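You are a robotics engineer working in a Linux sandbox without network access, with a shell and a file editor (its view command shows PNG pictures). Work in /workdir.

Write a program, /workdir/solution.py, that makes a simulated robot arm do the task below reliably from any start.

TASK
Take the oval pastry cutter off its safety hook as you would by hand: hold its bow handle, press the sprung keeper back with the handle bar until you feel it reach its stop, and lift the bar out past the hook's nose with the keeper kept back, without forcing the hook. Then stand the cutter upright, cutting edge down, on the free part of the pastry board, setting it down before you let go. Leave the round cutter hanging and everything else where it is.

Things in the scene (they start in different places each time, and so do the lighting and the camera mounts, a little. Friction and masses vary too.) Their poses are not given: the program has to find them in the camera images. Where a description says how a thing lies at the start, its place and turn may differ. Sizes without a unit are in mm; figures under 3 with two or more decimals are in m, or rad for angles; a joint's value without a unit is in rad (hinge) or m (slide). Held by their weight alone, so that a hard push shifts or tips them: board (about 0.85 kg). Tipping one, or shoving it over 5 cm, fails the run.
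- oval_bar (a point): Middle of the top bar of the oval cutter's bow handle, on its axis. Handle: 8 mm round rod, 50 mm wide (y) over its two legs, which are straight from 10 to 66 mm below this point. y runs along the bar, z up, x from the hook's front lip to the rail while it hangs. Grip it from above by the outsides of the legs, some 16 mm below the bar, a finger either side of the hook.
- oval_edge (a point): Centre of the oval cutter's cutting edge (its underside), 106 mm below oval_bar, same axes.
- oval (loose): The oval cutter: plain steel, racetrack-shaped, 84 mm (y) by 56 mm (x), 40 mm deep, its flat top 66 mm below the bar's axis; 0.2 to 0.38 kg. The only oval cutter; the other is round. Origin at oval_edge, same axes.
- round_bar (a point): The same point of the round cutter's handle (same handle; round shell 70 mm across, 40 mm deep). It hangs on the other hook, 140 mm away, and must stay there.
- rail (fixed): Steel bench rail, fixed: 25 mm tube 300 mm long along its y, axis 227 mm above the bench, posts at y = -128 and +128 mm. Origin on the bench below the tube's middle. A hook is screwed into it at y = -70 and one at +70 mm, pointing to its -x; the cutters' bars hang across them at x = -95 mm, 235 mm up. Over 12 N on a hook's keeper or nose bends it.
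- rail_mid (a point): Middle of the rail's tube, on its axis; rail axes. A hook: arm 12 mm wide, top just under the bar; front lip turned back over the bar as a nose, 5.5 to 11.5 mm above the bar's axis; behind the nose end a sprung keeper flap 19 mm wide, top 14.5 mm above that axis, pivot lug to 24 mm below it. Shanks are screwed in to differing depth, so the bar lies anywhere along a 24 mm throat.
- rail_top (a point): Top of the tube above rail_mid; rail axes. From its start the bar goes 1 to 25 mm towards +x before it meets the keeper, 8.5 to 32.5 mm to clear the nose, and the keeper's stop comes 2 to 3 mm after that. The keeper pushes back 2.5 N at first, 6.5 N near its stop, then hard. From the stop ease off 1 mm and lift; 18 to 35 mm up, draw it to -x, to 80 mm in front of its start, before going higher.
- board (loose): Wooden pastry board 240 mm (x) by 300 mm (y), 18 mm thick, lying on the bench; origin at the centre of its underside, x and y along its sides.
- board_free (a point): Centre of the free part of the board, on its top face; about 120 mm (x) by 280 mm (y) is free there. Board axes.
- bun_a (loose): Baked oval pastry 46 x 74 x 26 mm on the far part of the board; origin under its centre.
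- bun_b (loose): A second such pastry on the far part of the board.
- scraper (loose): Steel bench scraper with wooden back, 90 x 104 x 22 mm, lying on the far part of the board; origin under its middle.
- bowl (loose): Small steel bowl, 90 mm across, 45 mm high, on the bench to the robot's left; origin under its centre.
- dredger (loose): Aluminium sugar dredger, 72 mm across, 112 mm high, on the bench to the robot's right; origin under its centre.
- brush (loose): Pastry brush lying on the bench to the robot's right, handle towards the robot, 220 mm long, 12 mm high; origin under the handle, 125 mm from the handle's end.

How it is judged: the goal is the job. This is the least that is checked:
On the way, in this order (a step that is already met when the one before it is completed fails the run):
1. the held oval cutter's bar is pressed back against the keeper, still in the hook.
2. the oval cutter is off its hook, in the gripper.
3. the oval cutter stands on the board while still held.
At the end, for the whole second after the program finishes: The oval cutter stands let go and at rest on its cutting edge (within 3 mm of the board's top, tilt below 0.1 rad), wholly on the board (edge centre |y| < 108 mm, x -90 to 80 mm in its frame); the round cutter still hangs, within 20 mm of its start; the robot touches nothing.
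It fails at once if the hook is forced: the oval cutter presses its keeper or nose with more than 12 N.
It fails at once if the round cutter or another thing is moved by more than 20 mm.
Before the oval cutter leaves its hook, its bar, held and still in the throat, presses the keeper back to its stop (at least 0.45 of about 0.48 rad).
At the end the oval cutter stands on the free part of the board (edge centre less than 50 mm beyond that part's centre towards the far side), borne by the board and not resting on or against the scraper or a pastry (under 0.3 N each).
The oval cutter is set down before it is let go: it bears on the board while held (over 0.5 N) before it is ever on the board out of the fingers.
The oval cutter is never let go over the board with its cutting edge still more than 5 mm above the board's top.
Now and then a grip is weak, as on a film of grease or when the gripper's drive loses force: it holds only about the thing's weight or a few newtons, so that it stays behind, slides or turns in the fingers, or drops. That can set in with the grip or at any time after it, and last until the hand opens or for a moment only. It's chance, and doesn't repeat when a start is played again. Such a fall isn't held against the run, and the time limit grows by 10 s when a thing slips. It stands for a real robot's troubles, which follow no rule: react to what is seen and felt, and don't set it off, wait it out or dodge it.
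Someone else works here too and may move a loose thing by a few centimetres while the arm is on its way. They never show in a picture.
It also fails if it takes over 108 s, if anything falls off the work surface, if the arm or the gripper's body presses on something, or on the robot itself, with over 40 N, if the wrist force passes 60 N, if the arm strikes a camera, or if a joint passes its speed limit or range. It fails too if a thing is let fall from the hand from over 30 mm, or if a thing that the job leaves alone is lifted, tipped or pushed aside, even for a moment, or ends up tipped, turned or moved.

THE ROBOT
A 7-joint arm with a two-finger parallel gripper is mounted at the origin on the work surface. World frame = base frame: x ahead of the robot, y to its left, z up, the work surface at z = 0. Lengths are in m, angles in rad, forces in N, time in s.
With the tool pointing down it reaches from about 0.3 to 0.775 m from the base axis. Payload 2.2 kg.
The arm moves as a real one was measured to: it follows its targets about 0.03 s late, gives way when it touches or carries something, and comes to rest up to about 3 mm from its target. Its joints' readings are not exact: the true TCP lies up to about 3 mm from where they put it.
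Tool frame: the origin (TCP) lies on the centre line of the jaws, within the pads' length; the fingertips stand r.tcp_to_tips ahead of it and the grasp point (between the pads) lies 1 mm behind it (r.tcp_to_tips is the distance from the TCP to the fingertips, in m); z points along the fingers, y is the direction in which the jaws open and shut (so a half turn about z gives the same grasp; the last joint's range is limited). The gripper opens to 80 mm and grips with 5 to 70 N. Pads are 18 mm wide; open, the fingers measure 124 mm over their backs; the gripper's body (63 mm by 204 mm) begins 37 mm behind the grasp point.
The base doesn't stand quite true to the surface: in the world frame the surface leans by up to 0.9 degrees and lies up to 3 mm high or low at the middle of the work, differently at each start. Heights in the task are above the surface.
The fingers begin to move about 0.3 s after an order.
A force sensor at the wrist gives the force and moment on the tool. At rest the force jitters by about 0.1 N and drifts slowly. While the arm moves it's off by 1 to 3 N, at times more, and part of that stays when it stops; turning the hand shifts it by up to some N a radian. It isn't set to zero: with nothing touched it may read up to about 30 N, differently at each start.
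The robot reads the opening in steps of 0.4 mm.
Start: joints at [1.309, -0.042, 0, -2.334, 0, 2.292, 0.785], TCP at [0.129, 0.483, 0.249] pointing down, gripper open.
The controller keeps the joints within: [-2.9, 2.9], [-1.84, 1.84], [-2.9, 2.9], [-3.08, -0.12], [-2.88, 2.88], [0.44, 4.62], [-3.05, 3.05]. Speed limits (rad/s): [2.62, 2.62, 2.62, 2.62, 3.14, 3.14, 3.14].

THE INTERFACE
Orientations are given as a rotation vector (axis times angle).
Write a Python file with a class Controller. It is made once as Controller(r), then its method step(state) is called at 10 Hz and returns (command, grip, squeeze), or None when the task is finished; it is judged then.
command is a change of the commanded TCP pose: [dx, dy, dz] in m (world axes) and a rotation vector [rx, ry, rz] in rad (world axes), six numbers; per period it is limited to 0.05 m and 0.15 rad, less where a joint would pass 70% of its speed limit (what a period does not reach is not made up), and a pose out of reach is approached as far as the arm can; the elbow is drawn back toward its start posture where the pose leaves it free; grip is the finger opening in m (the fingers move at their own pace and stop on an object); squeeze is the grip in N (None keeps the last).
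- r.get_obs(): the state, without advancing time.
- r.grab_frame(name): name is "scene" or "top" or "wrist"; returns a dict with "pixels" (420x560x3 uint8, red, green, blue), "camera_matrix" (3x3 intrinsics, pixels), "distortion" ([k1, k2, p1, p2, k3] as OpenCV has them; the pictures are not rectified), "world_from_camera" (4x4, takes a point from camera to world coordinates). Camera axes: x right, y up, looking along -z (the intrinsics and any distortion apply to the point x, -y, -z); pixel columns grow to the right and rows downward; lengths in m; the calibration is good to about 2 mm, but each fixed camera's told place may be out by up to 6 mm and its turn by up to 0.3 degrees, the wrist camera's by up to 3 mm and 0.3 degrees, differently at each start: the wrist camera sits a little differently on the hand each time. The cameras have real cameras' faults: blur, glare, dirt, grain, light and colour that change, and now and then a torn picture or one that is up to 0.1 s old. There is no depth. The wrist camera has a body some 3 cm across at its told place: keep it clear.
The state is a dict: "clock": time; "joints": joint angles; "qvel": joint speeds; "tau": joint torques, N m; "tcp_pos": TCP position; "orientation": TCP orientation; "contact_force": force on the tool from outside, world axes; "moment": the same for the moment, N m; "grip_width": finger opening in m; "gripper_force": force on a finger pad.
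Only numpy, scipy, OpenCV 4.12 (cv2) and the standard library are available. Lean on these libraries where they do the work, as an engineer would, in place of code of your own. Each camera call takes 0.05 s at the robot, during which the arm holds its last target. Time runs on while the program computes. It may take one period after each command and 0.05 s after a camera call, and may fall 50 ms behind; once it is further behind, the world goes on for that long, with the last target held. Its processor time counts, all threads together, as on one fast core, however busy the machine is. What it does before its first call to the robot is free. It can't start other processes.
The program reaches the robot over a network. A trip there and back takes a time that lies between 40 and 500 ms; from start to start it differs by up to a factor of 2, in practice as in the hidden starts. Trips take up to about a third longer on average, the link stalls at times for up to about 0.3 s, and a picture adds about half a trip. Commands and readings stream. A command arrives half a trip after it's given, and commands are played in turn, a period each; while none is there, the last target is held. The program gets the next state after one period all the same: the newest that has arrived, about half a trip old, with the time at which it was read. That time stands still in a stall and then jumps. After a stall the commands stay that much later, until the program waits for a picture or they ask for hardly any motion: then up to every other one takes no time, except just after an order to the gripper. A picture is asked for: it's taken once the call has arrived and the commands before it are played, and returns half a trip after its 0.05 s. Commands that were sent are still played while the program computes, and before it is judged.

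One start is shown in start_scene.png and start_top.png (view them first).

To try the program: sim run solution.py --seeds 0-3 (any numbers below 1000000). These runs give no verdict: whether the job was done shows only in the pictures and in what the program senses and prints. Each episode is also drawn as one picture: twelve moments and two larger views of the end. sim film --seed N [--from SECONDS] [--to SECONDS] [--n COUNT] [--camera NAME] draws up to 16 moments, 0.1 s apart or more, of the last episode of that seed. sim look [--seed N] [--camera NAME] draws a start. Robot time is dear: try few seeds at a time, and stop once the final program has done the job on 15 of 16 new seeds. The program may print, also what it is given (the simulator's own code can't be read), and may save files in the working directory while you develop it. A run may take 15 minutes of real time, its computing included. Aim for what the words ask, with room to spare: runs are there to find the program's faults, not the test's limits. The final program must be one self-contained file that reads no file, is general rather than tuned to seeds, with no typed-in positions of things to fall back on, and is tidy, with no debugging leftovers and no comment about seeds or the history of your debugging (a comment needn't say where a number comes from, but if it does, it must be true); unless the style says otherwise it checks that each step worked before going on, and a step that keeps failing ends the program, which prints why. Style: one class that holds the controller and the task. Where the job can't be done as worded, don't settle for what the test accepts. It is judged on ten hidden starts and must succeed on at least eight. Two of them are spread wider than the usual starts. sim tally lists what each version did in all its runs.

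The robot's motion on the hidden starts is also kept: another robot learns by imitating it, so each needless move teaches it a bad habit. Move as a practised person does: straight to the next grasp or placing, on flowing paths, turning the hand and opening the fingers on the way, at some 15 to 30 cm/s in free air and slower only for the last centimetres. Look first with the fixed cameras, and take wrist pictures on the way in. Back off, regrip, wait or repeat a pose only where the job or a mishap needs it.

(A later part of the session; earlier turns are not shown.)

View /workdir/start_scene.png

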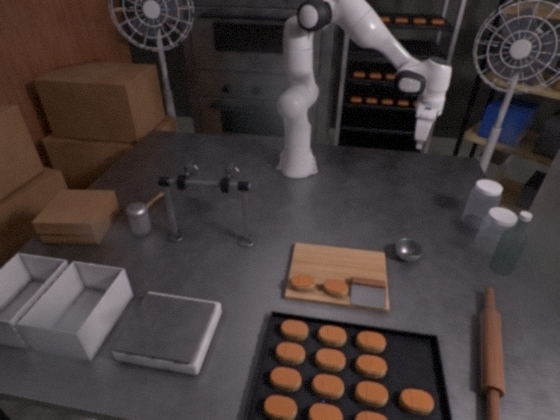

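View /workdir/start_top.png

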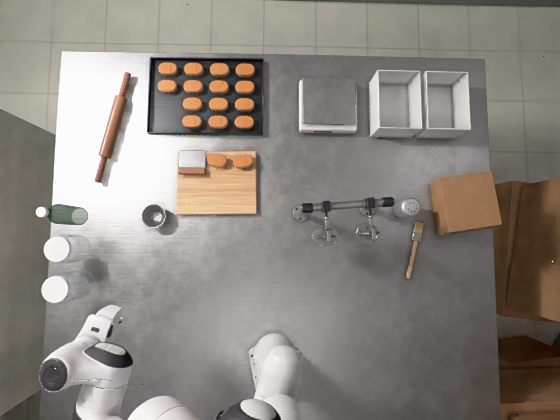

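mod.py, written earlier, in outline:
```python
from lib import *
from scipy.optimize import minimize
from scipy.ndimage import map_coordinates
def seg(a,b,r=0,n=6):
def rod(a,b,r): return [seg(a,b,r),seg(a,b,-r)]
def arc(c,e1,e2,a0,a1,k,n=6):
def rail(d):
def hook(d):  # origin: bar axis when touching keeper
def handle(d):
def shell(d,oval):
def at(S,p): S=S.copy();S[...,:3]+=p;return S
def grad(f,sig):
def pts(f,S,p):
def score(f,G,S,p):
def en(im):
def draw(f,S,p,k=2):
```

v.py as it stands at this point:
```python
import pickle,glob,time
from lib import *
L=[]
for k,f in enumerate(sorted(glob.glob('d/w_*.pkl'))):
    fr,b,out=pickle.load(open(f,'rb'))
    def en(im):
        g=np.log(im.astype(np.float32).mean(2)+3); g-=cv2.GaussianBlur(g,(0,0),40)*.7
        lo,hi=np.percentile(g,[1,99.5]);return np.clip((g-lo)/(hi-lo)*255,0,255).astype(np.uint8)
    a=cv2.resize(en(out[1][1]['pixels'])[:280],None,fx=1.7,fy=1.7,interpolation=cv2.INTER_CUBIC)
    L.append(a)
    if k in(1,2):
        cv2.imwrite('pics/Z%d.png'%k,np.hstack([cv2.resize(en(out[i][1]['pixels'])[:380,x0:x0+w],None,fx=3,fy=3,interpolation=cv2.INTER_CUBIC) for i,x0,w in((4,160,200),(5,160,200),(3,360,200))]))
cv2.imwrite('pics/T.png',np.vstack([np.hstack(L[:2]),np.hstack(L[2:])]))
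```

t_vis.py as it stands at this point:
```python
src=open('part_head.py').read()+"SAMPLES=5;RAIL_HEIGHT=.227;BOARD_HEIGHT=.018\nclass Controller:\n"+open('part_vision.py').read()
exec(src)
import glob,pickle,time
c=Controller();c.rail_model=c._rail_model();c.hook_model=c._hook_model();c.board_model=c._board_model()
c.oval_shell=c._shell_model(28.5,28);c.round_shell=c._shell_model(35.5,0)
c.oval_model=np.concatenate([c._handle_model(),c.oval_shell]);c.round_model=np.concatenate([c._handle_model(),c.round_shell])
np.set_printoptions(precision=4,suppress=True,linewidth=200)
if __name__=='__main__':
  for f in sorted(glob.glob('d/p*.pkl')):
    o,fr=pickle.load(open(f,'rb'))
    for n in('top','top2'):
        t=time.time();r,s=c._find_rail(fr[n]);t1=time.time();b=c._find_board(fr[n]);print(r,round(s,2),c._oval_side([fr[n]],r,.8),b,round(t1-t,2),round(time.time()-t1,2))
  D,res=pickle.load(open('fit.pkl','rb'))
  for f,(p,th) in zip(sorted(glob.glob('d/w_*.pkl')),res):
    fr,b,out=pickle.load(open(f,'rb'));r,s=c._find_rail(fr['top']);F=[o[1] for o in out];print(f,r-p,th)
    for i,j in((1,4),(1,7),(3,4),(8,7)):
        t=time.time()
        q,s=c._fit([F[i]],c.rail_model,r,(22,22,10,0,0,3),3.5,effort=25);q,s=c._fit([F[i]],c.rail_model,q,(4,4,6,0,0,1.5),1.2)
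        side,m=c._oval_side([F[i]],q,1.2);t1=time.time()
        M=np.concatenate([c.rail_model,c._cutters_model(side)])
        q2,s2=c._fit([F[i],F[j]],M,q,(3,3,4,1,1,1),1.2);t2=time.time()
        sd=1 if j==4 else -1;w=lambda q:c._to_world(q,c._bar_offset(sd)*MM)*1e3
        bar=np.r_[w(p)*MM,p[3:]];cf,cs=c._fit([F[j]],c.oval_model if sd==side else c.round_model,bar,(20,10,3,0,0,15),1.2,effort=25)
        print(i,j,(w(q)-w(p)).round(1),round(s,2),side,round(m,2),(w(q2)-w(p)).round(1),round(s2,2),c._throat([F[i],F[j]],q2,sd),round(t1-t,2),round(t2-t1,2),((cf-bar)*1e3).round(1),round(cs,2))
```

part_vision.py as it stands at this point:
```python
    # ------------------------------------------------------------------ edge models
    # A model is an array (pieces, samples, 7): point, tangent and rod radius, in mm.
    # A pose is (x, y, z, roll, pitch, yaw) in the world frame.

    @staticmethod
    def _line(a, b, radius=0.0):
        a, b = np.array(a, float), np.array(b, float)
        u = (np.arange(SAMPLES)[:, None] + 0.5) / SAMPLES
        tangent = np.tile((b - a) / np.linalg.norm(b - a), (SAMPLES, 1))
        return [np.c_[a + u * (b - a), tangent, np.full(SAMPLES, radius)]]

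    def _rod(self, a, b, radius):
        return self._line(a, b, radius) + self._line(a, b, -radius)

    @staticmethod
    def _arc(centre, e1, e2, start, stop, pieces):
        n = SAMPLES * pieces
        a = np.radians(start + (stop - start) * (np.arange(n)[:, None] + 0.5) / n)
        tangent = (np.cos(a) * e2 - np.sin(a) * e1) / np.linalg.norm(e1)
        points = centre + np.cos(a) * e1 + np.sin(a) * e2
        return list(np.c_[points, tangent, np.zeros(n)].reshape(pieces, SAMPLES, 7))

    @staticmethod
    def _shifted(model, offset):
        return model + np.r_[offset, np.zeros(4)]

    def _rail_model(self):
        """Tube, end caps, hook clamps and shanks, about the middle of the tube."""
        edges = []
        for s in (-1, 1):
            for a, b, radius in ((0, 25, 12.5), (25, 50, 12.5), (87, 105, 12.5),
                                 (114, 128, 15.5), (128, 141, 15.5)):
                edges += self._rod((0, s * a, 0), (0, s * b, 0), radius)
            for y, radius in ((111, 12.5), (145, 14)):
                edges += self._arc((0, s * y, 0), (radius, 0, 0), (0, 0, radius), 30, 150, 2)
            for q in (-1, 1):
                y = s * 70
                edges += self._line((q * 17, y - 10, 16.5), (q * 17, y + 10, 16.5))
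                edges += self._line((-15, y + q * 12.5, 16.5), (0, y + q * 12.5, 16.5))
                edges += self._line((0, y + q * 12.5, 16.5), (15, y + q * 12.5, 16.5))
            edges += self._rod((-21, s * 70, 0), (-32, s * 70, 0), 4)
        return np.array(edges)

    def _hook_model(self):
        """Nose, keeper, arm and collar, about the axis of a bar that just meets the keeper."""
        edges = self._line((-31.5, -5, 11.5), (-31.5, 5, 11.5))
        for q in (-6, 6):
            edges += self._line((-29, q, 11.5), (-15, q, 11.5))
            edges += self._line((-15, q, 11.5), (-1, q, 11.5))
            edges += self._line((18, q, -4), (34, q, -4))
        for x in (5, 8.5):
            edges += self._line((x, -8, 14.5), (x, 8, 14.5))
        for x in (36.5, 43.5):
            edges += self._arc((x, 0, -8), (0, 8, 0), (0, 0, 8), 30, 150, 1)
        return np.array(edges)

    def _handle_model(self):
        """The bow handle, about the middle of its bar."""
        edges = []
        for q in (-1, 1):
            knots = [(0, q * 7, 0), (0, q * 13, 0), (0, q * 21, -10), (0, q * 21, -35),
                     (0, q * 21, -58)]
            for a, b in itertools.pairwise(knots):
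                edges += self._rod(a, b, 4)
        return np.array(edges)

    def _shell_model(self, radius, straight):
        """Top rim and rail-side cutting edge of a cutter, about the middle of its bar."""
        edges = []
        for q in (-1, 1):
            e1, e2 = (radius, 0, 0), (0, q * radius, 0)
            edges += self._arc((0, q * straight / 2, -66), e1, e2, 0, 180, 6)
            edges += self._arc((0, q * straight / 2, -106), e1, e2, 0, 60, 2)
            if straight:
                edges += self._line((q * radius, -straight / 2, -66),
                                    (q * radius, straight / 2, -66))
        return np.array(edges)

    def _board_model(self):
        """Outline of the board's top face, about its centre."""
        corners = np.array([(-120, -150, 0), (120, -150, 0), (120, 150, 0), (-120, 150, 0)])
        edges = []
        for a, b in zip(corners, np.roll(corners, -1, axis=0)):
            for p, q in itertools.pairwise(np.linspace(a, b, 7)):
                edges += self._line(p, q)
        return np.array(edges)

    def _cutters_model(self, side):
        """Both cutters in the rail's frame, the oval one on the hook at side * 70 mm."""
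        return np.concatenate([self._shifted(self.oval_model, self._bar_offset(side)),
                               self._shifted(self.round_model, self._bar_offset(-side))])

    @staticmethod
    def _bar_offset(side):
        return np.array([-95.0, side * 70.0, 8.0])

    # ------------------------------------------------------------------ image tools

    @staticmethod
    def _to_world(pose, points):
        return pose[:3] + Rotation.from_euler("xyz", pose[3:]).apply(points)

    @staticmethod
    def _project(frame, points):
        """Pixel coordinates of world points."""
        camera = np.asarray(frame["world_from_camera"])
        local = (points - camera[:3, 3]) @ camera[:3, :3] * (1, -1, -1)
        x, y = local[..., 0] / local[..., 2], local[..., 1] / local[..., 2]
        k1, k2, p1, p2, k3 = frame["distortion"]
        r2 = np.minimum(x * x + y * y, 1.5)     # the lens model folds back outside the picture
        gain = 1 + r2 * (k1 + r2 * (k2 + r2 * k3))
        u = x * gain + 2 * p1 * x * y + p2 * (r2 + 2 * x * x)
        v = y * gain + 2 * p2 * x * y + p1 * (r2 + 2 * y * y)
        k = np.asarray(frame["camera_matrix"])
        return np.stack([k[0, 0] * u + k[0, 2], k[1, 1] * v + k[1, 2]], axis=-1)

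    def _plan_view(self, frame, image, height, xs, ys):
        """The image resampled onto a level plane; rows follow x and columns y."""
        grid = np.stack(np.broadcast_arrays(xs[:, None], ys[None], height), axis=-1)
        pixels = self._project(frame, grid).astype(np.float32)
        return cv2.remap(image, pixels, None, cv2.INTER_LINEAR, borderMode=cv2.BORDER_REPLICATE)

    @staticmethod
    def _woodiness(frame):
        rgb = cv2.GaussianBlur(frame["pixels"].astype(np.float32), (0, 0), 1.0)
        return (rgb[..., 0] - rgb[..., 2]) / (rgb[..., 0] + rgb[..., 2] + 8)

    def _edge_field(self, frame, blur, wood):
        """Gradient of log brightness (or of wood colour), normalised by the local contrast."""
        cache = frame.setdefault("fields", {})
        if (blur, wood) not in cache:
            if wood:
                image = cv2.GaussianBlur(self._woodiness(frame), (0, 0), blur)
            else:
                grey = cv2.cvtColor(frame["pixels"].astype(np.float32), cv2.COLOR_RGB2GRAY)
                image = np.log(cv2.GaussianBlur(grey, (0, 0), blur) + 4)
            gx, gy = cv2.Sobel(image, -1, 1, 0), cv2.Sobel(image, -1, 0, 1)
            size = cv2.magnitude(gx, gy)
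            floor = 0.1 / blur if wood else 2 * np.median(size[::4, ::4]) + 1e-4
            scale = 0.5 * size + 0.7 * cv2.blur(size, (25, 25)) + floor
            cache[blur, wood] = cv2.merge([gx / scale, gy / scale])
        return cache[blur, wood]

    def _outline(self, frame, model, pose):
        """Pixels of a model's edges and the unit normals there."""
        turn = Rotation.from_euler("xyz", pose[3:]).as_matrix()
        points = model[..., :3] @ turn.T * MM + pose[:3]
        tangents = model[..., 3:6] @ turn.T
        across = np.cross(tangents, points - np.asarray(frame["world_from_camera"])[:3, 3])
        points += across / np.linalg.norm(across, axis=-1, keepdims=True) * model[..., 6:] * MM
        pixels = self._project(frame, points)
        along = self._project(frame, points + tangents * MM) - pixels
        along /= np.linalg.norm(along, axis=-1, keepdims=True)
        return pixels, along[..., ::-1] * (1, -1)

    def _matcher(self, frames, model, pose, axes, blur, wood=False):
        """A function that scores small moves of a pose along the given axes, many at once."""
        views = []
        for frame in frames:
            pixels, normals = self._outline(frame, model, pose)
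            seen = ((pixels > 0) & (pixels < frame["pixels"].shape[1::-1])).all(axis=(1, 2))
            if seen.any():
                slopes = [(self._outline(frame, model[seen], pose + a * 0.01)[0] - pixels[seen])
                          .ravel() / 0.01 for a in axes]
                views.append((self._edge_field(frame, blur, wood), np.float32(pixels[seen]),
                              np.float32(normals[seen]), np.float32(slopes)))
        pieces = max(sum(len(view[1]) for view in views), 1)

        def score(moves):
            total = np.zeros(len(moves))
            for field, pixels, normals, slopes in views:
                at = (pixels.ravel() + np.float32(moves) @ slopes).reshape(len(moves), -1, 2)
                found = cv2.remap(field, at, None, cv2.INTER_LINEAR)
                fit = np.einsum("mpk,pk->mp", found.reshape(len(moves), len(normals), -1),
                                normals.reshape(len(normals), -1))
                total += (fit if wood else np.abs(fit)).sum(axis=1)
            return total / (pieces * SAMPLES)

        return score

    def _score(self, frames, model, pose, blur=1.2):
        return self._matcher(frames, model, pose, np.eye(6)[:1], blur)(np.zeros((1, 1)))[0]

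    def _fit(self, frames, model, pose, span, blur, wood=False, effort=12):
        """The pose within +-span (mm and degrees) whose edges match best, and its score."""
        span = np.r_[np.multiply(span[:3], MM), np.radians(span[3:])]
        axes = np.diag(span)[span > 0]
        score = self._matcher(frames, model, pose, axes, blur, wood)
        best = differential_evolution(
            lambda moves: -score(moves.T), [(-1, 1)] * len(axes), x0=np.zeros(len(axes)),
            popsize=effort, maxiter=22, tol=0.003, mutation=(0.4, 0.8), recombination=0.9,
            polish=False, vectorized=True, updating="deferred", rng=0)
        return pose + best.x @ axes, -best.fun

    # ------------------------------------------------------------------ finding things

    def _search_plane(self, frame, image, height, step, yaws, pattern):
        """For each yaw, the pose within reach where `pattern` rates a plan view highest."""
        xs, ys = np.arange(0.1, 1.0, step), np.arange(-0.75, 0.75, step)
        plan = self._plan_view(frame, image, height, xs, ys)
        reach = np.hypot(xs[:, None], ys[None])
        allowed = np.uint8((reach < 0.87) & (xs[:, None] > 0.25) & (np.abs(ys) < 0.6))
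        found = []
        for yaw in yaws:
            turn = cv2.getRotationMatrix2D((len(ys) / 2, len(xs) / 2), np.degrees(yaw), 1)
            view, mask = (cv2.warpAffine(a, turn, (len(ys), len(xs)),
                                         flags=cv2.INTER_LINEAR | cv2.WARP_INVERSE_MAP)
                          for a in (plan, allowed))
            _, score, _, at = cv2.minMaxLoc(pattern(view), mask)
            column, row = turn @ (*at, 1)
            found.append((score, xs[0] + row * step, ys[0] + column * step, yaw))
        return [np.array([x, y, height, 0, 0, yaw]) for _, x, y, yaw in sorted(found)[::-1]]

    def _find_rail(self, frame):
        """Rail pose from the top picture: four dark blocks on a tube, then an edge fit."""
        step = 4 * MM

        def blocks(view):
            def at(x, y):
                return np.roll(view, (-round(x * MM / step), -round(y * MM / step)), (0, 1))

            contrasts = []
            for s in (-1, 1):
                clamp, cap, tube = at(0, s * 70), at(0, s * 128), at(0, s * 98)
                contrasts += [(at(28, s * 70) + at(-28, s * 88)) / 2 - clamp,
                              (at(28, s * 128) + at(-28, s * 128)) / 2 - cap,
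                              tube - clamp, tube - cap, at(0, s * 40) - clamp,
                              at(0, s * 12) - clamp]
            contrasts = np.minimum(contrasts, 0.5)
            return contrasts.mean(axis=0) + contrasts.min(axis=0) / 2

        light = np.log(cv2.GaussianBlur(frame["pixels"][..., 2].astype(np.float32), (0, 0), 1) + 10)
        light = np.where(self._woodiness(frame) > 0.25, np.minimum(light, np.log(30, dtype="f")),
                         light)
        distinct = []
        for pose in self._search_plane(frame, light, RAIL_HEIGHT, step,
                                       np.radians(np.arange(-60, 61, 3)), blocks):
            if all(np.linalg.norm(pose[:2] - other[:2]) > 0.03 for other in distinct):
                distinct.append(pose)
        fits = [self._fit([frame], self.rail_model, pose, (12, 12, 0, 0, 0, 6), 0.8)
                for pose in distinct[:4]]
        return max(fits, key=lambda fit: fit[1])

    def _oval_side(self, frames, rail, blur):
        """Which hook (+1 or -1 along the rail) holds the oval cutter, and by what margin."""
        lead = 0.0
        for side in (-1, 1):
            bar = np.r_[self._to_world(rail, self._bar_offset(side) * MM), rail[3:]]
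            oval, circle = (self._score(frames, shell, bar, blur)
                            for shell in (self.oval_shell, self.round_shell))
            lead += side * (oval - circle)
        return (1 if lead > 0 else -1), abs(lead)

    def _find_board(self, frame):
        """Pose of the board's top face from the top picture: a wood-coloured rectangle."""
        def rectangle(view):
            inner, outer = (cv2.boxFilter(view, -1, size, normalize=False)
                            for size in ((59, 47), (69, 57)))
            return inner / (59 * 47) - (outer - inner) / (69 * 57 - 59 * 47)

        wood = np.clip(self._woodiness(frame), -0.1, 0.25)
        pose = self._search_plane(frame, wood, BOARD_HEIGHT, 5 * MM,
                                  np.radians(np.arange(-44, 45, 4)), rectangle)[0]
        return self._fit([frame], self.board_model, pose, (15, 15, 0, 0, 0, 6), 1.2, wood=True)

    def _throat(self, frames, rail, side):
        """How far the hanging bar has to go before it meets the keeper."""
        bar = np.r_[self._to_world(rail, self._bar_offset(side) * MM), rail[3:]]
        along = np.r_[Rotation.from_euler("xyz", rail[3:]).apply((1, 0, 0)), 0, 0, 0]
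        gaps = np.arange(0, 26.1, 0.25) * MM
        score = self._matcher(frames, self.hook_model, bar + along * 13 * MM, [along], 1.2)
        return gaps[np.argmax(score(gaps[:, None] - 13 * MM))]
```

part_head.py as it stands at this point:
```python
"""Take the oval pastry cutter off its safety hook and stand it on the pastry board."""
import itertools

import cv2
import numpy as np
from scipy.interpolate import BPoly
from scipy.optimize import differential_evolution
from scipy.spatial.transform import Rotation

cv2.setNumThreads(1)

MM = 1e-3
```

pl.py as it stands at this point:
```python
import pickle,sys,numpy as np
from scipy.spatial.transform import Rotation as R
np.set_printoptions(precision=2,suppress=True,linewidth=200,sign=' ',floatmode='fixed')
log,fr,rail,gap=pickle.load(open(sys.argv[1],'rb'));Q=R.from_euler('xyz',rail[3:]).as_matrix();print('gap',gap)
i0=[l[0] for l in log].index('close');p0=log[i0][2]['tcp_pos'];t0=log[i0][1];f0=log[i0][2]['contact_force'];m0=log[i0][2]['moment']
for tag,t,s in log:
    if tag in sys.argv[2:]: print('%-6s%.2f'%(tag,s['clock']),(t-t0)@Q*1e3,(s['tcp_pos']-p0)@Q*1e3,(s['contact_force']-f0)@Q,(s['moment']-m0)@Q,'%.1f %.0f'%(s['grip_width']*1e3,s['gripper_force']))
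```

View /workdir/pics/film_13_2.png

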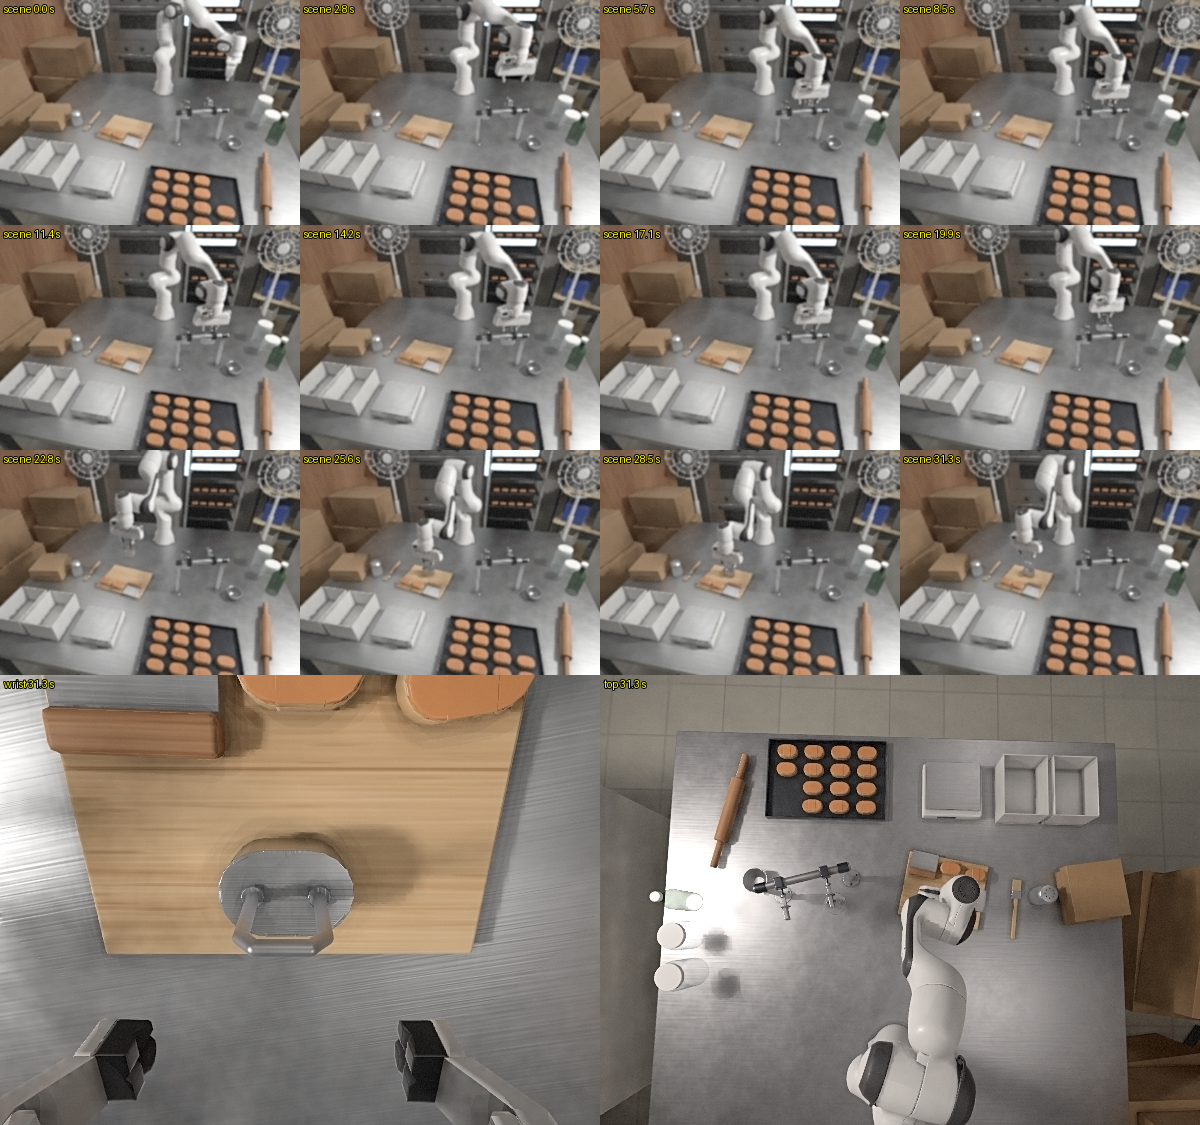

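```bash
cd /workdir; cat > v.py <<'E'
import pickle,sys
from mod import *
L=[]
for f in sys.argv[1:]:
    log,fr,*_=pickle.load(open(f,'rb'))
    L+=[en(x[2]['pixels']) for x in fr if x[1]=='wrist'][2:]
L=L[:12]
while len(L)%4:L.append(L[0]*0)
cv2.imwrite('pics/T.png',np.vstack([np.hstack(L[i:i+4]) for i in range(0,len(L),4)]))
E
python3 v.py d/e_56_29.pkl d/e_64_-26.pkl
```

View /workdir/pics/T.png

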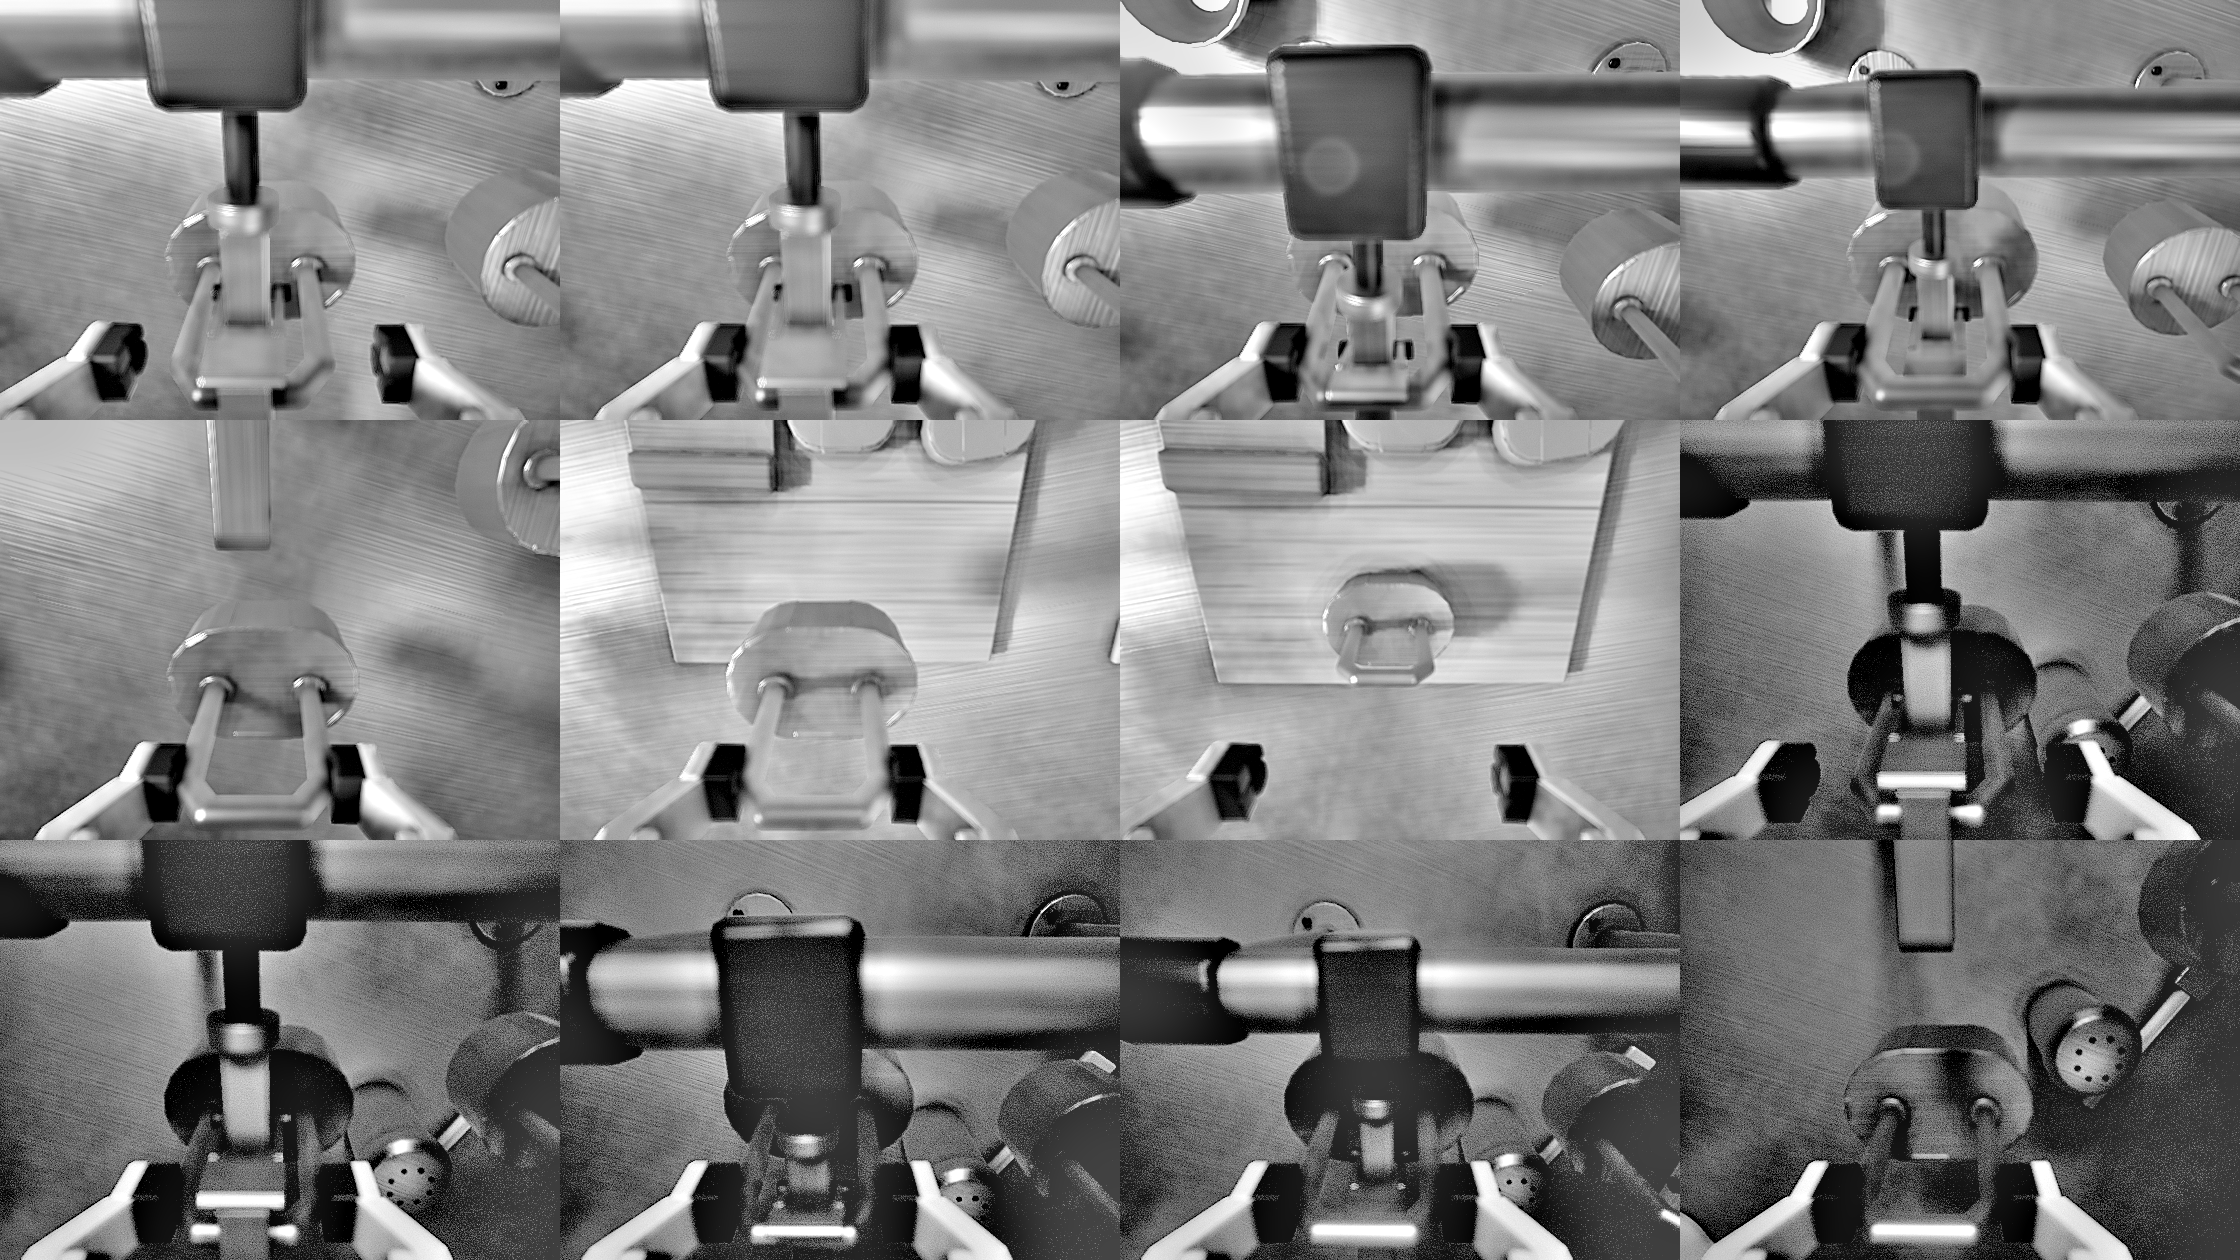

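```bash
cd /workdir; python3 - <<'E'
s=open('part_vision.py').read()
s=s.replace('''        """The pose within +-span (mm and degrees) whose edges match best, and its score."""
        span = np.r_[np.multiply(span[:3], MM), np.radians(span[3:])]
        axes = np.diag(span)[span > 0]
''','''        """The best matching pose within +-span (mm and degrees, along its heading) and its score."""
        span = np.r_[np.multiply(span[:3], MM), np.radians(span[3:])]
        axes = np.diag(span)[span > 0]
        axes[:, :3] = Rotation.from_euler("z", pose[5]).apply(axes[:, :3])
''')
open('part_vision.py','w').write(s)
E
cat > part_const.py <<'E'
PERIOD = 0.1
UP = np.array([0.0, 0.0, 1.0])
SAMPLES = 5                 # points on each piece of an edge model

RAIL_HEIGHT = 227 * MM
BOARD_HEIGHT = 18 * MM
CUTTER_HEIGHT = 106 * MM    # bar axis to cutting edge
FREE_SPOT = np.array([-55, 0, 0]) * MM      # middle of the board's free part, board axes
KEEPER_TRAVEL = 10 * MM     # from meeting the keeper to its stop
WRIST_LEVER = 0.19          # force sensor to the held bar

GRIP_DEPTH = 16 * MM        # TCP below the bar
OPEN, SHUT = 80 * MM, 40 * MM               # shut stops short of the hook if the handle is lost
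HANDLE_WIDTH = (46.5 * MM, 53 * MM)         # openings that mean both legs are held
SQUEEZE = 50.0
ATTEMPTS = 4


class Controller:
    """The task is one generator that yields a TCP move for each control period."""

E
cat > part_task.py <<'E'
    def __init__(self, r):
        self.r = r
        self.rail_model = self._rail_model()
        self.hook_model = self._hook_model()
        self.board_model = self._board_model()
        self.oval_shell = self._shell_model(28.5, 28)
        self.round_shell = self._shell_model(35.5, 0)
        self.oval_model = np.concatenate([self._handle_model(), self.oval_shell])
        self.round_model = np.concatenate([self._handle_model(), self.round_shell])

        self.rail = self.board = None       # poses of the tube's middle and the board's top face
        self.side = 0                       # the oval cutter's hook, +1 or -1 along the rail
        self.gap = 0.0                      # from the bar's start to the keeper
        self.unloaded = np.zeros(6)         # wrist reading with nothing held or touched
        self.lost_at = None                 # where the hand was when the cutter left it

        self.state = r.get_obs()
        self.history = [self.state]
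        self.fresh = True                   # False while the link stalls
        self.target = np.array(self.state["tcp_pos"])
        self.turn = Rotation.from_rotvec(self.state["orientation"])
        self.grip = OPEN
        self.script = self._task()

    def step(self, state):
        self.fresh = state["clock"] > self.state["clock"]
        self.state = state
        if self.fresh:
            self.history.append(state)
        try:
            move = next(self.script)
        except StopIteration:
            return None
        except RuntimeError as reason:
            print(f"Giving up: {reason}")
            return None
        self.target = self.target + move[:3]
        self.turn = Rotation.from_rotvec(move[3:]) * self.turn
        return move, self.grip, SQUEEZE

    # ------------------------------------------------------------------ the task

    def _task(self):
        cutter = yield from self._approach()
        for _ in range(ATTEMPTS):
            hanging = cutter[2] > 0.18
            placed = ((yield from self._grasp(cutter))
                      and (not hanging or (yield from self._unhook(cutter)))
                      and (yield from self._carry(hanging))
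                      and (yield from self._set_down()))
            if placed:
                cutter = yield from self._let_go()
                if self._stands_on_free_part(cutter):
                    print("The oval cutter stands on the board.")
                    return
                print("The cutter is not standing where it should.")
            cutter = yield from self._recover()
        raise RuntimeError(f"the cutter is not in place after {ATTEMPTS} attempts")

    def _approach(self):
        """Find rail and board from above, then the oval cutter's hook on the way in."""
        for _ in range(ATTEMPTS):
            top = self.r.grab_frame("top")
            self.rail, rail_score = self._find_rail(top)
            self.board, board_score = self._find_board(top)
            if rail_score > 0.62 and board_score > 0.6:
                break
        else:
            raise RuntimeError("cannot find the rail and the board in the top picture")
        side, margin = self._oval_side([top], self.rail, 0.8)
        view = self._at_rail(-90, side * 70 * min(margin / 0.1, 1), 150)
        climb = np.r_[0.7 * self.target[:2] + 0.3 * view[:2], view[2]]
        yield from self._glide([climb, view], self._hand(self.rail[5]), blend=0.15)

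        for _ in range(ATTEMPTS):
            far = yield from self._look()
            rail, _ = self._fit([far], self.rail_model, self.rail, (24, 24, 12, 0, 0, 3), 3.5,
                                effort=30)
            rail, score = self._fit([far], self.rail_model, rail, (4, 4, 6, 0, 0, 1.5), 1.2)
            self.side, margin = self._oval_side([far], rail, 1.2)
            if score > 0.5 and margin > 0.08:
                break
        else:
            raise RuntimeError("cannot make out the rail and the oval cutter from the wrist")
        self.rail = rail
        yield from self._glide([self._at_rail(-95, self.side * 70, 100), self._hook_view()],
                               self._hand(self.rail[5]))

        model = np.concatenate([self.rail_model, self._cutters_model(self.side)])
        for _ in range(ATTEMPTS):
            near = yield from self._look()
            rail, _ = self._fit([far, near], model, self.rail, (3, 3, 5, 1, 1, 1), 1.2, effort=20)
            if self._score([near], model, rail) > 0.4:
                break
        else:
            raise RuntimeError("the close view of the hook does not match")
        self.rail = rail
        self.gap = self._throat([far, near], rail, self.side)
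        return np.r_[self._at_rail(*self._bar_offset(self.side)), 0, 0, rail[5]]

    def _grasp(self, cutter):
        """Come down either side of the handle and close on its legs."""
        goal = cutter[:3] - UP * GRIP_DEPTH
        above = np.r_[goal[:2], min(self.target[2], goal[2] + 0.05)]
        yield from self._glide([above, goal], self._hand(cutter[5]), speed=0.15, blend=0.02,
                               turned_by=0.6)
        self.grip = SHUT
        yield from self._hold(5)
        self.unloaded = self._wrench(2)
        for _ in range(20):
            widths = [state["grip_width"] for state in self.history[-2:]]
            if max(widths) < 0.07 and np.ptp(widths) < 1 * MM:
                break
            yield from self._hold(1)
        if not self._holding():
            print("The fingers did not close on the handle.")
        return self._holding()

    def _unhook(self, cutter):
        """Press the keeper to its stop, ease off and lift the bar out past the nose."""
        along = self._heading(self.rail[5])
        start = cutter[:3] - self._at_rail(*self._bar_offset(self.side))
        offset = self.target - self.state["tcp_pos"]
        to_keeper = self.gap - start @ along
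        if start[2] < 4 * MM and to_keeper > -KEEPER_TRAVEL - 3 * MM:
            origin = self.target
            if not (yield from self._press(along, to_keeper)):
                travel = (self.target - origin) @ along
                yield from self._glide([origin + along * max(travel - 14 * MM, 0)], speed=0.05)
                return False
            for _ in range(3):      # most of this only unloads the arm's own give
                yield self._shift(-along * MM)

        top = self.target + UP * (29 * MM - start[2])
        low = self.state["tcp_pos"][2]
        for _ in range(25):
            if self.state["tcp_pos"][2] - low > 3 * MM or top[2] - self.target[2] < 5 * MM:
                break
            if self._load()[2] < -6.5 or not self._holding():
                print("The bar does not come up past the nose.")
                return False
            yield self._shift(UP * 0.9 * MM * self.fresh)
        yield from self._glide([top], speed=0.05)
        yield from self._settle(2 * MM)
        if not self._holding() or self._push(along) > 1.5 or self._load()[2] > -0.5:
            print("The cutter did not come up with the hand.")
            return False
        return True

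    def _press(self, along, to_keeper):
        """Advance, slower as the force grows, until the force rises without any more travel."""
        origin = self.state["tcp_pos"]
        trace = []
        for _ in range(150):
            if not self.fresh:
                yield from self._hold(1)
                continue
            travel, push = (self.state["tcp_pos"] - origin) @ along, self._push(along)
            trace.append((travel, push))
            beyond = travel - to_keeper
            rise = push - min(force for at, force in trace if at > travel - 0.3 * MM)
            if beyond > KEEPER_TRAVEL - 4 * MM and push > 6 and rise > 0.8:
                return True
            if push > 9.5:
                print("The bar meets something hard before the keeper's stop.")
                return False
            if beyond > KEEPER_TRAVEL + 4 * MM or not self._holding():
                print("The handle gives way in the fingers before the keeper's stop.")
                return False
            if beyond < -8 * MM and push < 2:
                advance = 2.0
            else:
                advance = np.clip((8.4 - push) / 9, 0.15, 1.0)
            yield self._shift(along * advance * MM)
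        print("The keeper's stop was not felt.")
        return False

    def _carry(self, from_hook):
        """Bring the cutter round the front of the rail to above the free part of the board."""
        hover = self._to_world(self.board, FREE_SPOT) + UP * (CUTTER_HEIGHT - GRIP_DEPTH + 0.07)
        x, y, z = self._in_rail(self.target)
        if from_hook:
            path = [self._at_rail(-200, y, z)]
        else:
            path = [self.target + UP * 0.06]
        end = self._in_rail(hover)
        corner = self._in_rail(path[0])[:2]
        for nxt in ((-195, 150), (-65, 245)):
            nxt = np.array([nxt[0], np.sign(end[1]) * nxt[1]])
            ahead, aside = end[:2] - corner, nxt - corner
            outside = (ahead[0] * aside[1] - ahead[1] * aside[0]) * np.sign(end[1]) > 0
            if outside and 0 < aside @ ahead < ahead @ ahead:
                corner = nxt
                path.append(np.r_[self._at_rail(*nxt, 0)[:2], path[0][2]])
        back = (path[-1] - hover) * (1, 1, 0)
        level = hover + back * min(0.05 / np.linalg.norm(back), 0.5)
        path += [np.r_[level[:2], max(path[0][2], hover[2])], hover]
        return (yield from self._glide(path, self._hand(self.board[5]), blend=0.04,
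                                       turned_from=0.25, holding=True))

    def _set_down(self):
        """Check board and grip from the wrist, then lower the cutter until the board bears it."""
        for _ in range(ATTEMPTS):
            frame = yield from self._look()
            if not self._holding():
                return False
            board, _ = self._fit([frame], self.board_model, self.board, (60, 60, 0, 0, 0, 12), 5,
                                 wood=True, effort=40)
            board, _ = self._fit([frame], self.board_model, board, (10, 10, 0, 0, 0, 4), 2.5, True)
            board, score = self._fit([frame], self.board_model, board, (8, 4, 10, 0, 0, 2), 1.2,
                                     wood=True)
            held, held_score = self._find_held(frame)
            if score > 0.3 and held_score > 0.35:
                break
        else:
            raise RuntimeError("cannot make out the board and the held cutter from the wrist")
        self.board = board

        pitch = held[4] if abs(held[4]) > 0.04 else 0.0
        change = (Rotation.from_euler("z", board[5])
                  * Rotation.from_euler("yz", [pitch, held[5]]).inv())
        edge = change.apply(self._to_world(held, -UP * CUTTER_HEIGHT) - self.state["tcp_pos"])
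        goal = self._to_world(board, FREE_SPOT) - edge
        loaded = self._wrench(1)[2]
        path = [goal + UP * 0.04, goal + UP * 7 * MM]
        if not (yield from self._glide(path, change * self.turn, speed=0.15, end_speed=0.01,
                                       turned_by=0.7, holding=True)):
            return False
        for _ in range(60):
            if not self._holding():
                return False
            if self._wrench(1)[2] - loaded > 2.5 and self.state["tcp_pos"][2] < goal[2] + 0.02:
                yield from self._hold(3)
                if self._wrench(2)[2] - loaded > 2.5:
                    return True
            if self.target[2] < goal[2] - 0.025:
                break
            yield self._shift(-UP * MM * self.fresh)
        raise RuntimeError("the board was not felt under the cutter")

    def _let_go(self):
        """Open, rise clear of the handle and see how the cutter stands."""
        yield from self._open()
        yield from self._glide([self.target + UP * 0.08], speed=0.2)
        frame = yield from self._look()
        spot = np.r_[self._to_world(self.board, FREE_SPOT) + UP * CUTTER_HEIGHT, self.board[3:]]
        cutter, _ = self._fit([frame], self.oval_model, spot, (15, 15, 0, 0, 0, 10), 2.5, effort=25)
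        cutter, score = self._fit([frame], self.oval_model, cutter, (4, 4, 6, 0, 0, 4), 1.2)
        return cutter if score > 0.35 else None

    def _stands_on_free_part(self, cutter):
        if cutter is None:
            return False
        x, y, _ = Rotation.from_euler("z", -self.board[5]).apply(cutter[:3] - self.board[:3])
        return -0.085 < x < -0.025 and abs(y) < 0.1

    # ------------------------------------------------------------------ mishaps

    def _recover(self):
        """Open the hand, back off and find the cutter again, on its hook or where it fell."""
        yield from self._open()
        x, y, z = self._in_rail(self.target)
        frames=[]
        if x > -135 and abs(y - self.side * 70) < 20 and z > -30:
            frames.append((yield from self._look()))
            yield from self._glide([self._hook_view()], speed=0.15)
            frames.append((yield from self._look()))
            bar = np.r_[self._at_rail(-95 + self.gap / MM - 5, self.side * 70, 16), 0, 0, self.rail[5]]
            cutter, _ = self._fit(frames, self.oval_model, bar, (32, 6, 12, 0, 0, 10), 2.5, effort=40)
            cutter, score = self._fit(frames, self.oval_model, cutter, (4, 4, 4, 8, 10, 8), 1.2, effort=25)
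            if score > 0.38:
                return cutter
        p = self.target if self.lost_at is None else self.lost_at
        yield from self._glide([np.r_[p[:2],.3]])
        yield from self._look()
        self.r.grab_frame('top')
        raise RuntimeError('fallen')

    # ------------------------------------------------------------------ sensing

    def _wrench(self, count):
        """Mean force and moment of the latest readings."""
        return np.mean([np.r_[state["contact_force"], state["moment"]]
                        for state in self.history[-count:]], axis=0)

    def _load(self):
        return self._wrench(2) - self.unloaded

    def _push(self, along):
        """Force of the bar along the hook, from the wrist moment, which is the steadier signal."""
        return (self._wrench(1) - self.unloaded)[3:] @ np.cross(UP, along) / WRIST_LEVER

    def _holding(self):
        return HANDLE_WIDTH[0] < self.state["grip_width"] < HANDLE_WIDTH[1]

    def _look(self):
        """A wrist picture, once the arm has caught up with its target."""
        yield from self._hold(1)
        frame = self.r.grab_frame("wrist")
        self.state = self.r.get_obs()
        self.history.append(self.state)
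        return frame

    def _find_held(self, frame):
        """Pose of the cutter in the fingers, where it may have slid or turned."""
        hand = Rotation.from_rotvec(self.state["orientation"]) * Rotation.from_euler("x", np.pi)
        bar = np.r_[self.state["tcp_pos"] + hand.apply(UP) * (GRIP_DEPTH - 4 * MM),
                    hand.as_euler("xyz")]
        held, _ = self._fit([frame], self.oval_model, bar, (12, 4, 10, 0, 20, 0), 2.5, effort=40)
        return self._fit([frame], self.oval_model, held, (3, 3, 4, 0, 4, 6), 1.2, effort=20)

    # ------------------------------------------------------------------ moving

    def _at_rail(self, x, y, z):
        """World position of a point given in mm from the middle of the rail's tube."""
        return self._to_world(self.rail, np.array([x, y, z]) * MM)

    def _in_rail(self, point):
        return Rotation.from_euler("xyz", self.rail[3:]).inv().apply(point - self.rail[:3]) / MM

    def _hook_view(self):
        return self._at_rail(-95, self.side * 70, 60)

    @staticmethod
    def _heading(yaw):
        return np.array([np.cos(yaw), np.sin(yaw), 0.0])

    @staticmethod
    def _hand(yaw):
        """The hand pointing down, its camera on the side that `yaw` points to."""
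        return Rotation.from_euler("xz", [np.pi, yaw])

    @staticmethod
    def _shift(offset):
        return np.r_[offset, 0.0, 0.0, 0.0]

    @staticmethod
    def _hold(periods):
        for _ in range(periods):
            yield np.zeros(6)

    def _settle(self, tolerance):
        """Wait until the readings show that the arm has arrived."""
        for _ in range(12):
            last, before = self.history[-1]["tcp_pos"], self.history[-2]["tcp_pos"]
            if (np.linalg.norm(last - self.target) < 6 * MM
                    and np.linalg.norm(last - before) < tolerance):
                return
            yield from self._hold(1)

    def _open(self):
        self.grip = OPEN
        for _ in range(20):
            if self.state["grip_width"] > 60 * MM:
                return
            yield from self._hold(1)
        raise RuntimeError("the fingers do not open")

    def _glide(self, waypoints, turn=None, speed=0.27, end_speed=0.0, blend=0.03,
               turned_from=0.0, turned_by=1.0, holding=False):
        """Follow the waypoints with rounded corners, turning the hand on the way.

        With `holding`, brake and return False as soon as the fingers lose the handle.
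        """
        corners = [self.target]
        for point in waypoints:
            if np.linalg.norm(point - corners[-1]) > 0.1 * MM:
                corners.append(point)
        if len(corners) < 2:
            return True
        knots = [corners[0]]
        for before, corner, after in zip(corners, corners[1:], corners[2:]):
            ends = [corner + (p - corner) * min(blend / np.linalg.norm(p - corner), 0.48)
                    for p in (before, after)]
            knots += list(BPoly(np.array([ends[0], corner, ends[1]])[:, None], [0, 1])(
                np.linspace(0, 1, 30)))
        knots = np.array(knots + corners[-1:])
        lengths = np.r_[0, np.cumsum(np.linalg.norm(np.diff(knots, axis=0), axis=1))]
        path = make_interp_spline(lengths, knots, k=1)

        accel = 0.5
        s, ds = np.linspace(0, lengths[-1], 100, retstep=True)
        bend = np.linalg.norm(np.gradient(np.gradient(path(s), ds, axis=0), ds, axis=0), axis=1)
        limit = np.minimum(speed ** 2, 1.5 * accel / (bend + 1e-6))
        limit[[0, -1]] = 0, end_speed ** 2
        v = np.sqrt((limit + 2 * accel * np.abs(s[:, None] - s)).min(axis=1))
        times = np.r_[0, np.cumsum(2 * ds / (v[1:] + v[:-1]))]

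        swing = np.zeros(3) if turn is None else (turn * self.turn.inv()).as_rotvec()
        duration = max(times[-1], 1.3 * np.linalg.norm(swing) / (turned_by - turned_from))
        phase = np.linspace(0, 1, int(np.ceil(duration / PERIOD)) + 1)
        turned = np.clip((phase - turned_from) / (turned_by - turned_from), 0, 1)
        move = np.zeros(6)
        for point, share in zip(path(np.interp(phase[1:] * times[-1], times, s)),
                                np.diff(turned ** 2 * (3 - 2 * turned))):
            if holding and not self._holding():
                print("The cutter has slipped out of the fingers.")
                self.lost_at = self.history[-2]["tcp_pos"]
                for rest in (0.7, 0.4, 0.15):
                    yield move * rest
                return False
            move = np.r_[point - self.target, swing * share]
            yield move
        return True

E
sed -i 's/from scipy.interpolate import BPoly/from scipy.interpolate import BPoly, make_interp_spline/' part_head.py
cat > dev_tail.py <<'E'

import pickle,sys,inspect
Base=Controller
np.set_printoptions(precision=4,suppress=True,linewidth=200)
class RR:
    def __init__(s,r,c): s.r=r;s.c=c
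    def get_obs(s): return s.r.get_obs()
    def grab_frame(s,n):
        f=s.r.grab_frame(n); s.c.frames.append((s.c.tag(),n,dict(f),s.r.get_obs())); return f
class Controller(Base):
    def __init__(s,r):
        s.frames=[];s.log=[];s.fits=[];s.cnt={};s.inj=0;s.done=False;s.last='';super().__init__(RR(r,s))
    def tag(s):
        names=[f.function for f in inspect.stack(0)] if s.script.gi_running else []
        g=s.script
        while g is not None and not s.script.gi_running: names.insert(0,g.gi_code.co_name);g=g.gi_yieldfrom
        for n in names:
            if n in('_approach','_grasp','_press','_unhook','_carry','_set_down','_let_go','_recover','_pick_up'): return n[1:]
        return 'x'
    def _fit(s,frames,model,pose,span,blur,*a,**k):
        p,sc=super()._fit(frames,model,pose,span,blur,*a,**k)
        if blur<1.3: s.fits.append((s.tag(),len(model),p,sc))
        return p,sc
    def step(s,st):
        t=s.target.copy(); out=super().step(st); tag=s.tag(); s.log.append((tag,t,st)); s.cnt[tag]=s.cnt.get(tag,0)+1
        if out is None:
            name='d/%s_%d_%d.pkl'%(NAME,*(s.rail[:2]*1000)); print(name,'gap',s.gap,'side',s.side,s.cnt)
            print(' '.join('%s:%.2f'%(f[0][:3],f[3]) for f in s.fits[:24]))
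            P=[(l[2]['contact_force']-s.unloaded[:3]) for l in s.log if l[0] in('press','unhook')]
            if P: print('peak hook force %.1f'%max(np.hypot(p[0],p[1]) for p in P), 'min grip force', min(l[2]['gripper_force'] for l in s.log if l[0] in('press','unhook','carry','set_down')))
            pickle.dump((s.log,s.frames,s.rail,s.gap,s.fits,s.board),open(name,'wb')); return None
        if FAULT:
            ph,n,dur,w=FAULT[int(s.board[0]*1e5)%len(FAULT)] if isinstance(FAULT,list) else FAULT
            if not s.done and tag==ph and s.cnt[tag]>=n: s.inj=dur;s.done=True;print('inject',ph,n,dur,w)
            if s.inj>0 and out[1]<.06: s.inj-=1; return (out[0],w,out[2]) if w<1 else (out[0],out[1],w)
            s.inj=0
        return out
E
cat > mk.sh <<'E'
cat part_head.py part_const.py part_task.py part_vision.py > solution.py
(cat solution.py; echo "NAME='${1:-n}';FAULT=${2:-None}"; cat dev_tail.py) > dev.py
E
sed -i "s/log,fr,rail,gap=/log,fr,rail,gap,*_=/; s/index('close')/index('press')/" pl.py
sh mk.sh; sim run dev.py --seeds 3-6
```

```text
seed 3: ran (25.45 s, 0.61 s of it while the program computed)
  peaks (forces smoothed over 0.04 s; joint_speed as a share of its limit): {'wrist_N': 10.17, 'joint_speed': 0.38}
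  printed:
    The oval cutter stands on the board.
    d/n_473_-108.pkl gap 0.00275 side -1 {'approach': 45, 'grasp': 19, 'press': 60, 'unhook': 23, 'carry': 32, 'set_down': 19, 'let_go': 18, 'x': 1}
    app:1.02 app:0.37 app:0.36 app:0.42 app:0.86 app:0.86 app:0.71 set:0.95 set:0.50 let:0.68
    peak hook force 9.2 min grip force 49.99376708641648
seed 4: ran (22.58 s, 0.59 s of it while the program computed)
  peaks (forces smoothed over 0.04 s; joint_speed as a share of its limit): {'wrist_N': 8.09, 'joint_speed': 0.32}
  printed:
    The oval cutter stands on the board.
    d/n_545_326.pkl gap 0.02125 side 1 {'approach': 35, 'grasp': 18, 'press': 52, 'unhook': 20, 'carry': 31, 'set_down': 15, 'let_go': 17, 'x': 1}
    app:0.32 app:0.91 app:0.53 app:0.41 app:1.01 app:0.95 app:0.64 set:0.97 set:0.61 let:0.75
    peak hook force 8.3 min grip force 49.978499338030815
seed 5: ran (24.88 s, 0.33 s of it while the program computed)
  peaks (forces smoothed over 0.04 s; joint_speed as a share of its limit): {'wrist_N': 8.35, 'joint_speed': 0.33}
  printed:
    The oval cutter stands on the board.
    d/n_652_-214.pkl gap 0.021500000000000002 side -1 {'approach': 51, 'grasp': 18, 'press': 56, 'unhook': 21, 'carry': 35, 'set_down': 16, 'let_go': 17, 'x': 1}
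    app:1.03 app:0.46 app:0.43 app:0.41 app:0.84 app:0.73 app:0.57 set:0.89 set:0.52 let:0.70
    peak hook force 8.4 min grip force 49.95823455043137
seed 6: ran (23.22 s, 0.79 s of it while the program computed)
  peaks (forces smoothed over 0.04 s; joint_speed as a share of its limit): {'wrist_N': 7.75, 'joint_speed': 0.32}
  printed:
    The oval cutter stands on the board.
    d/n_687_58.pkl gap 0.00175 side 1 {'approach': 41, 'grasp': 18, 'press': 44, 'unhook': 21, 'carry': 32, 'set_down': 18, 'let_go': 17, 'x': 1}
    app:0.37 app:0.35 app:0.82 app:0.39 app:0.94 app:0.90 app:0.69 set:0.89 set:0.57 let:0.66
    peak hook force 7.6 min grip force 49.98395788483322
seed 3 drawn, picture: /workdir/pics/film_17_3.png
seed 4 drawn, picture: /workdir/pics/film_17_4.png
seed 5 drawn, picture: /workdir/pics/film_17_5.png
seed 6 drawn, picture: /workdir/pics/film_17_6.png
4 run
```

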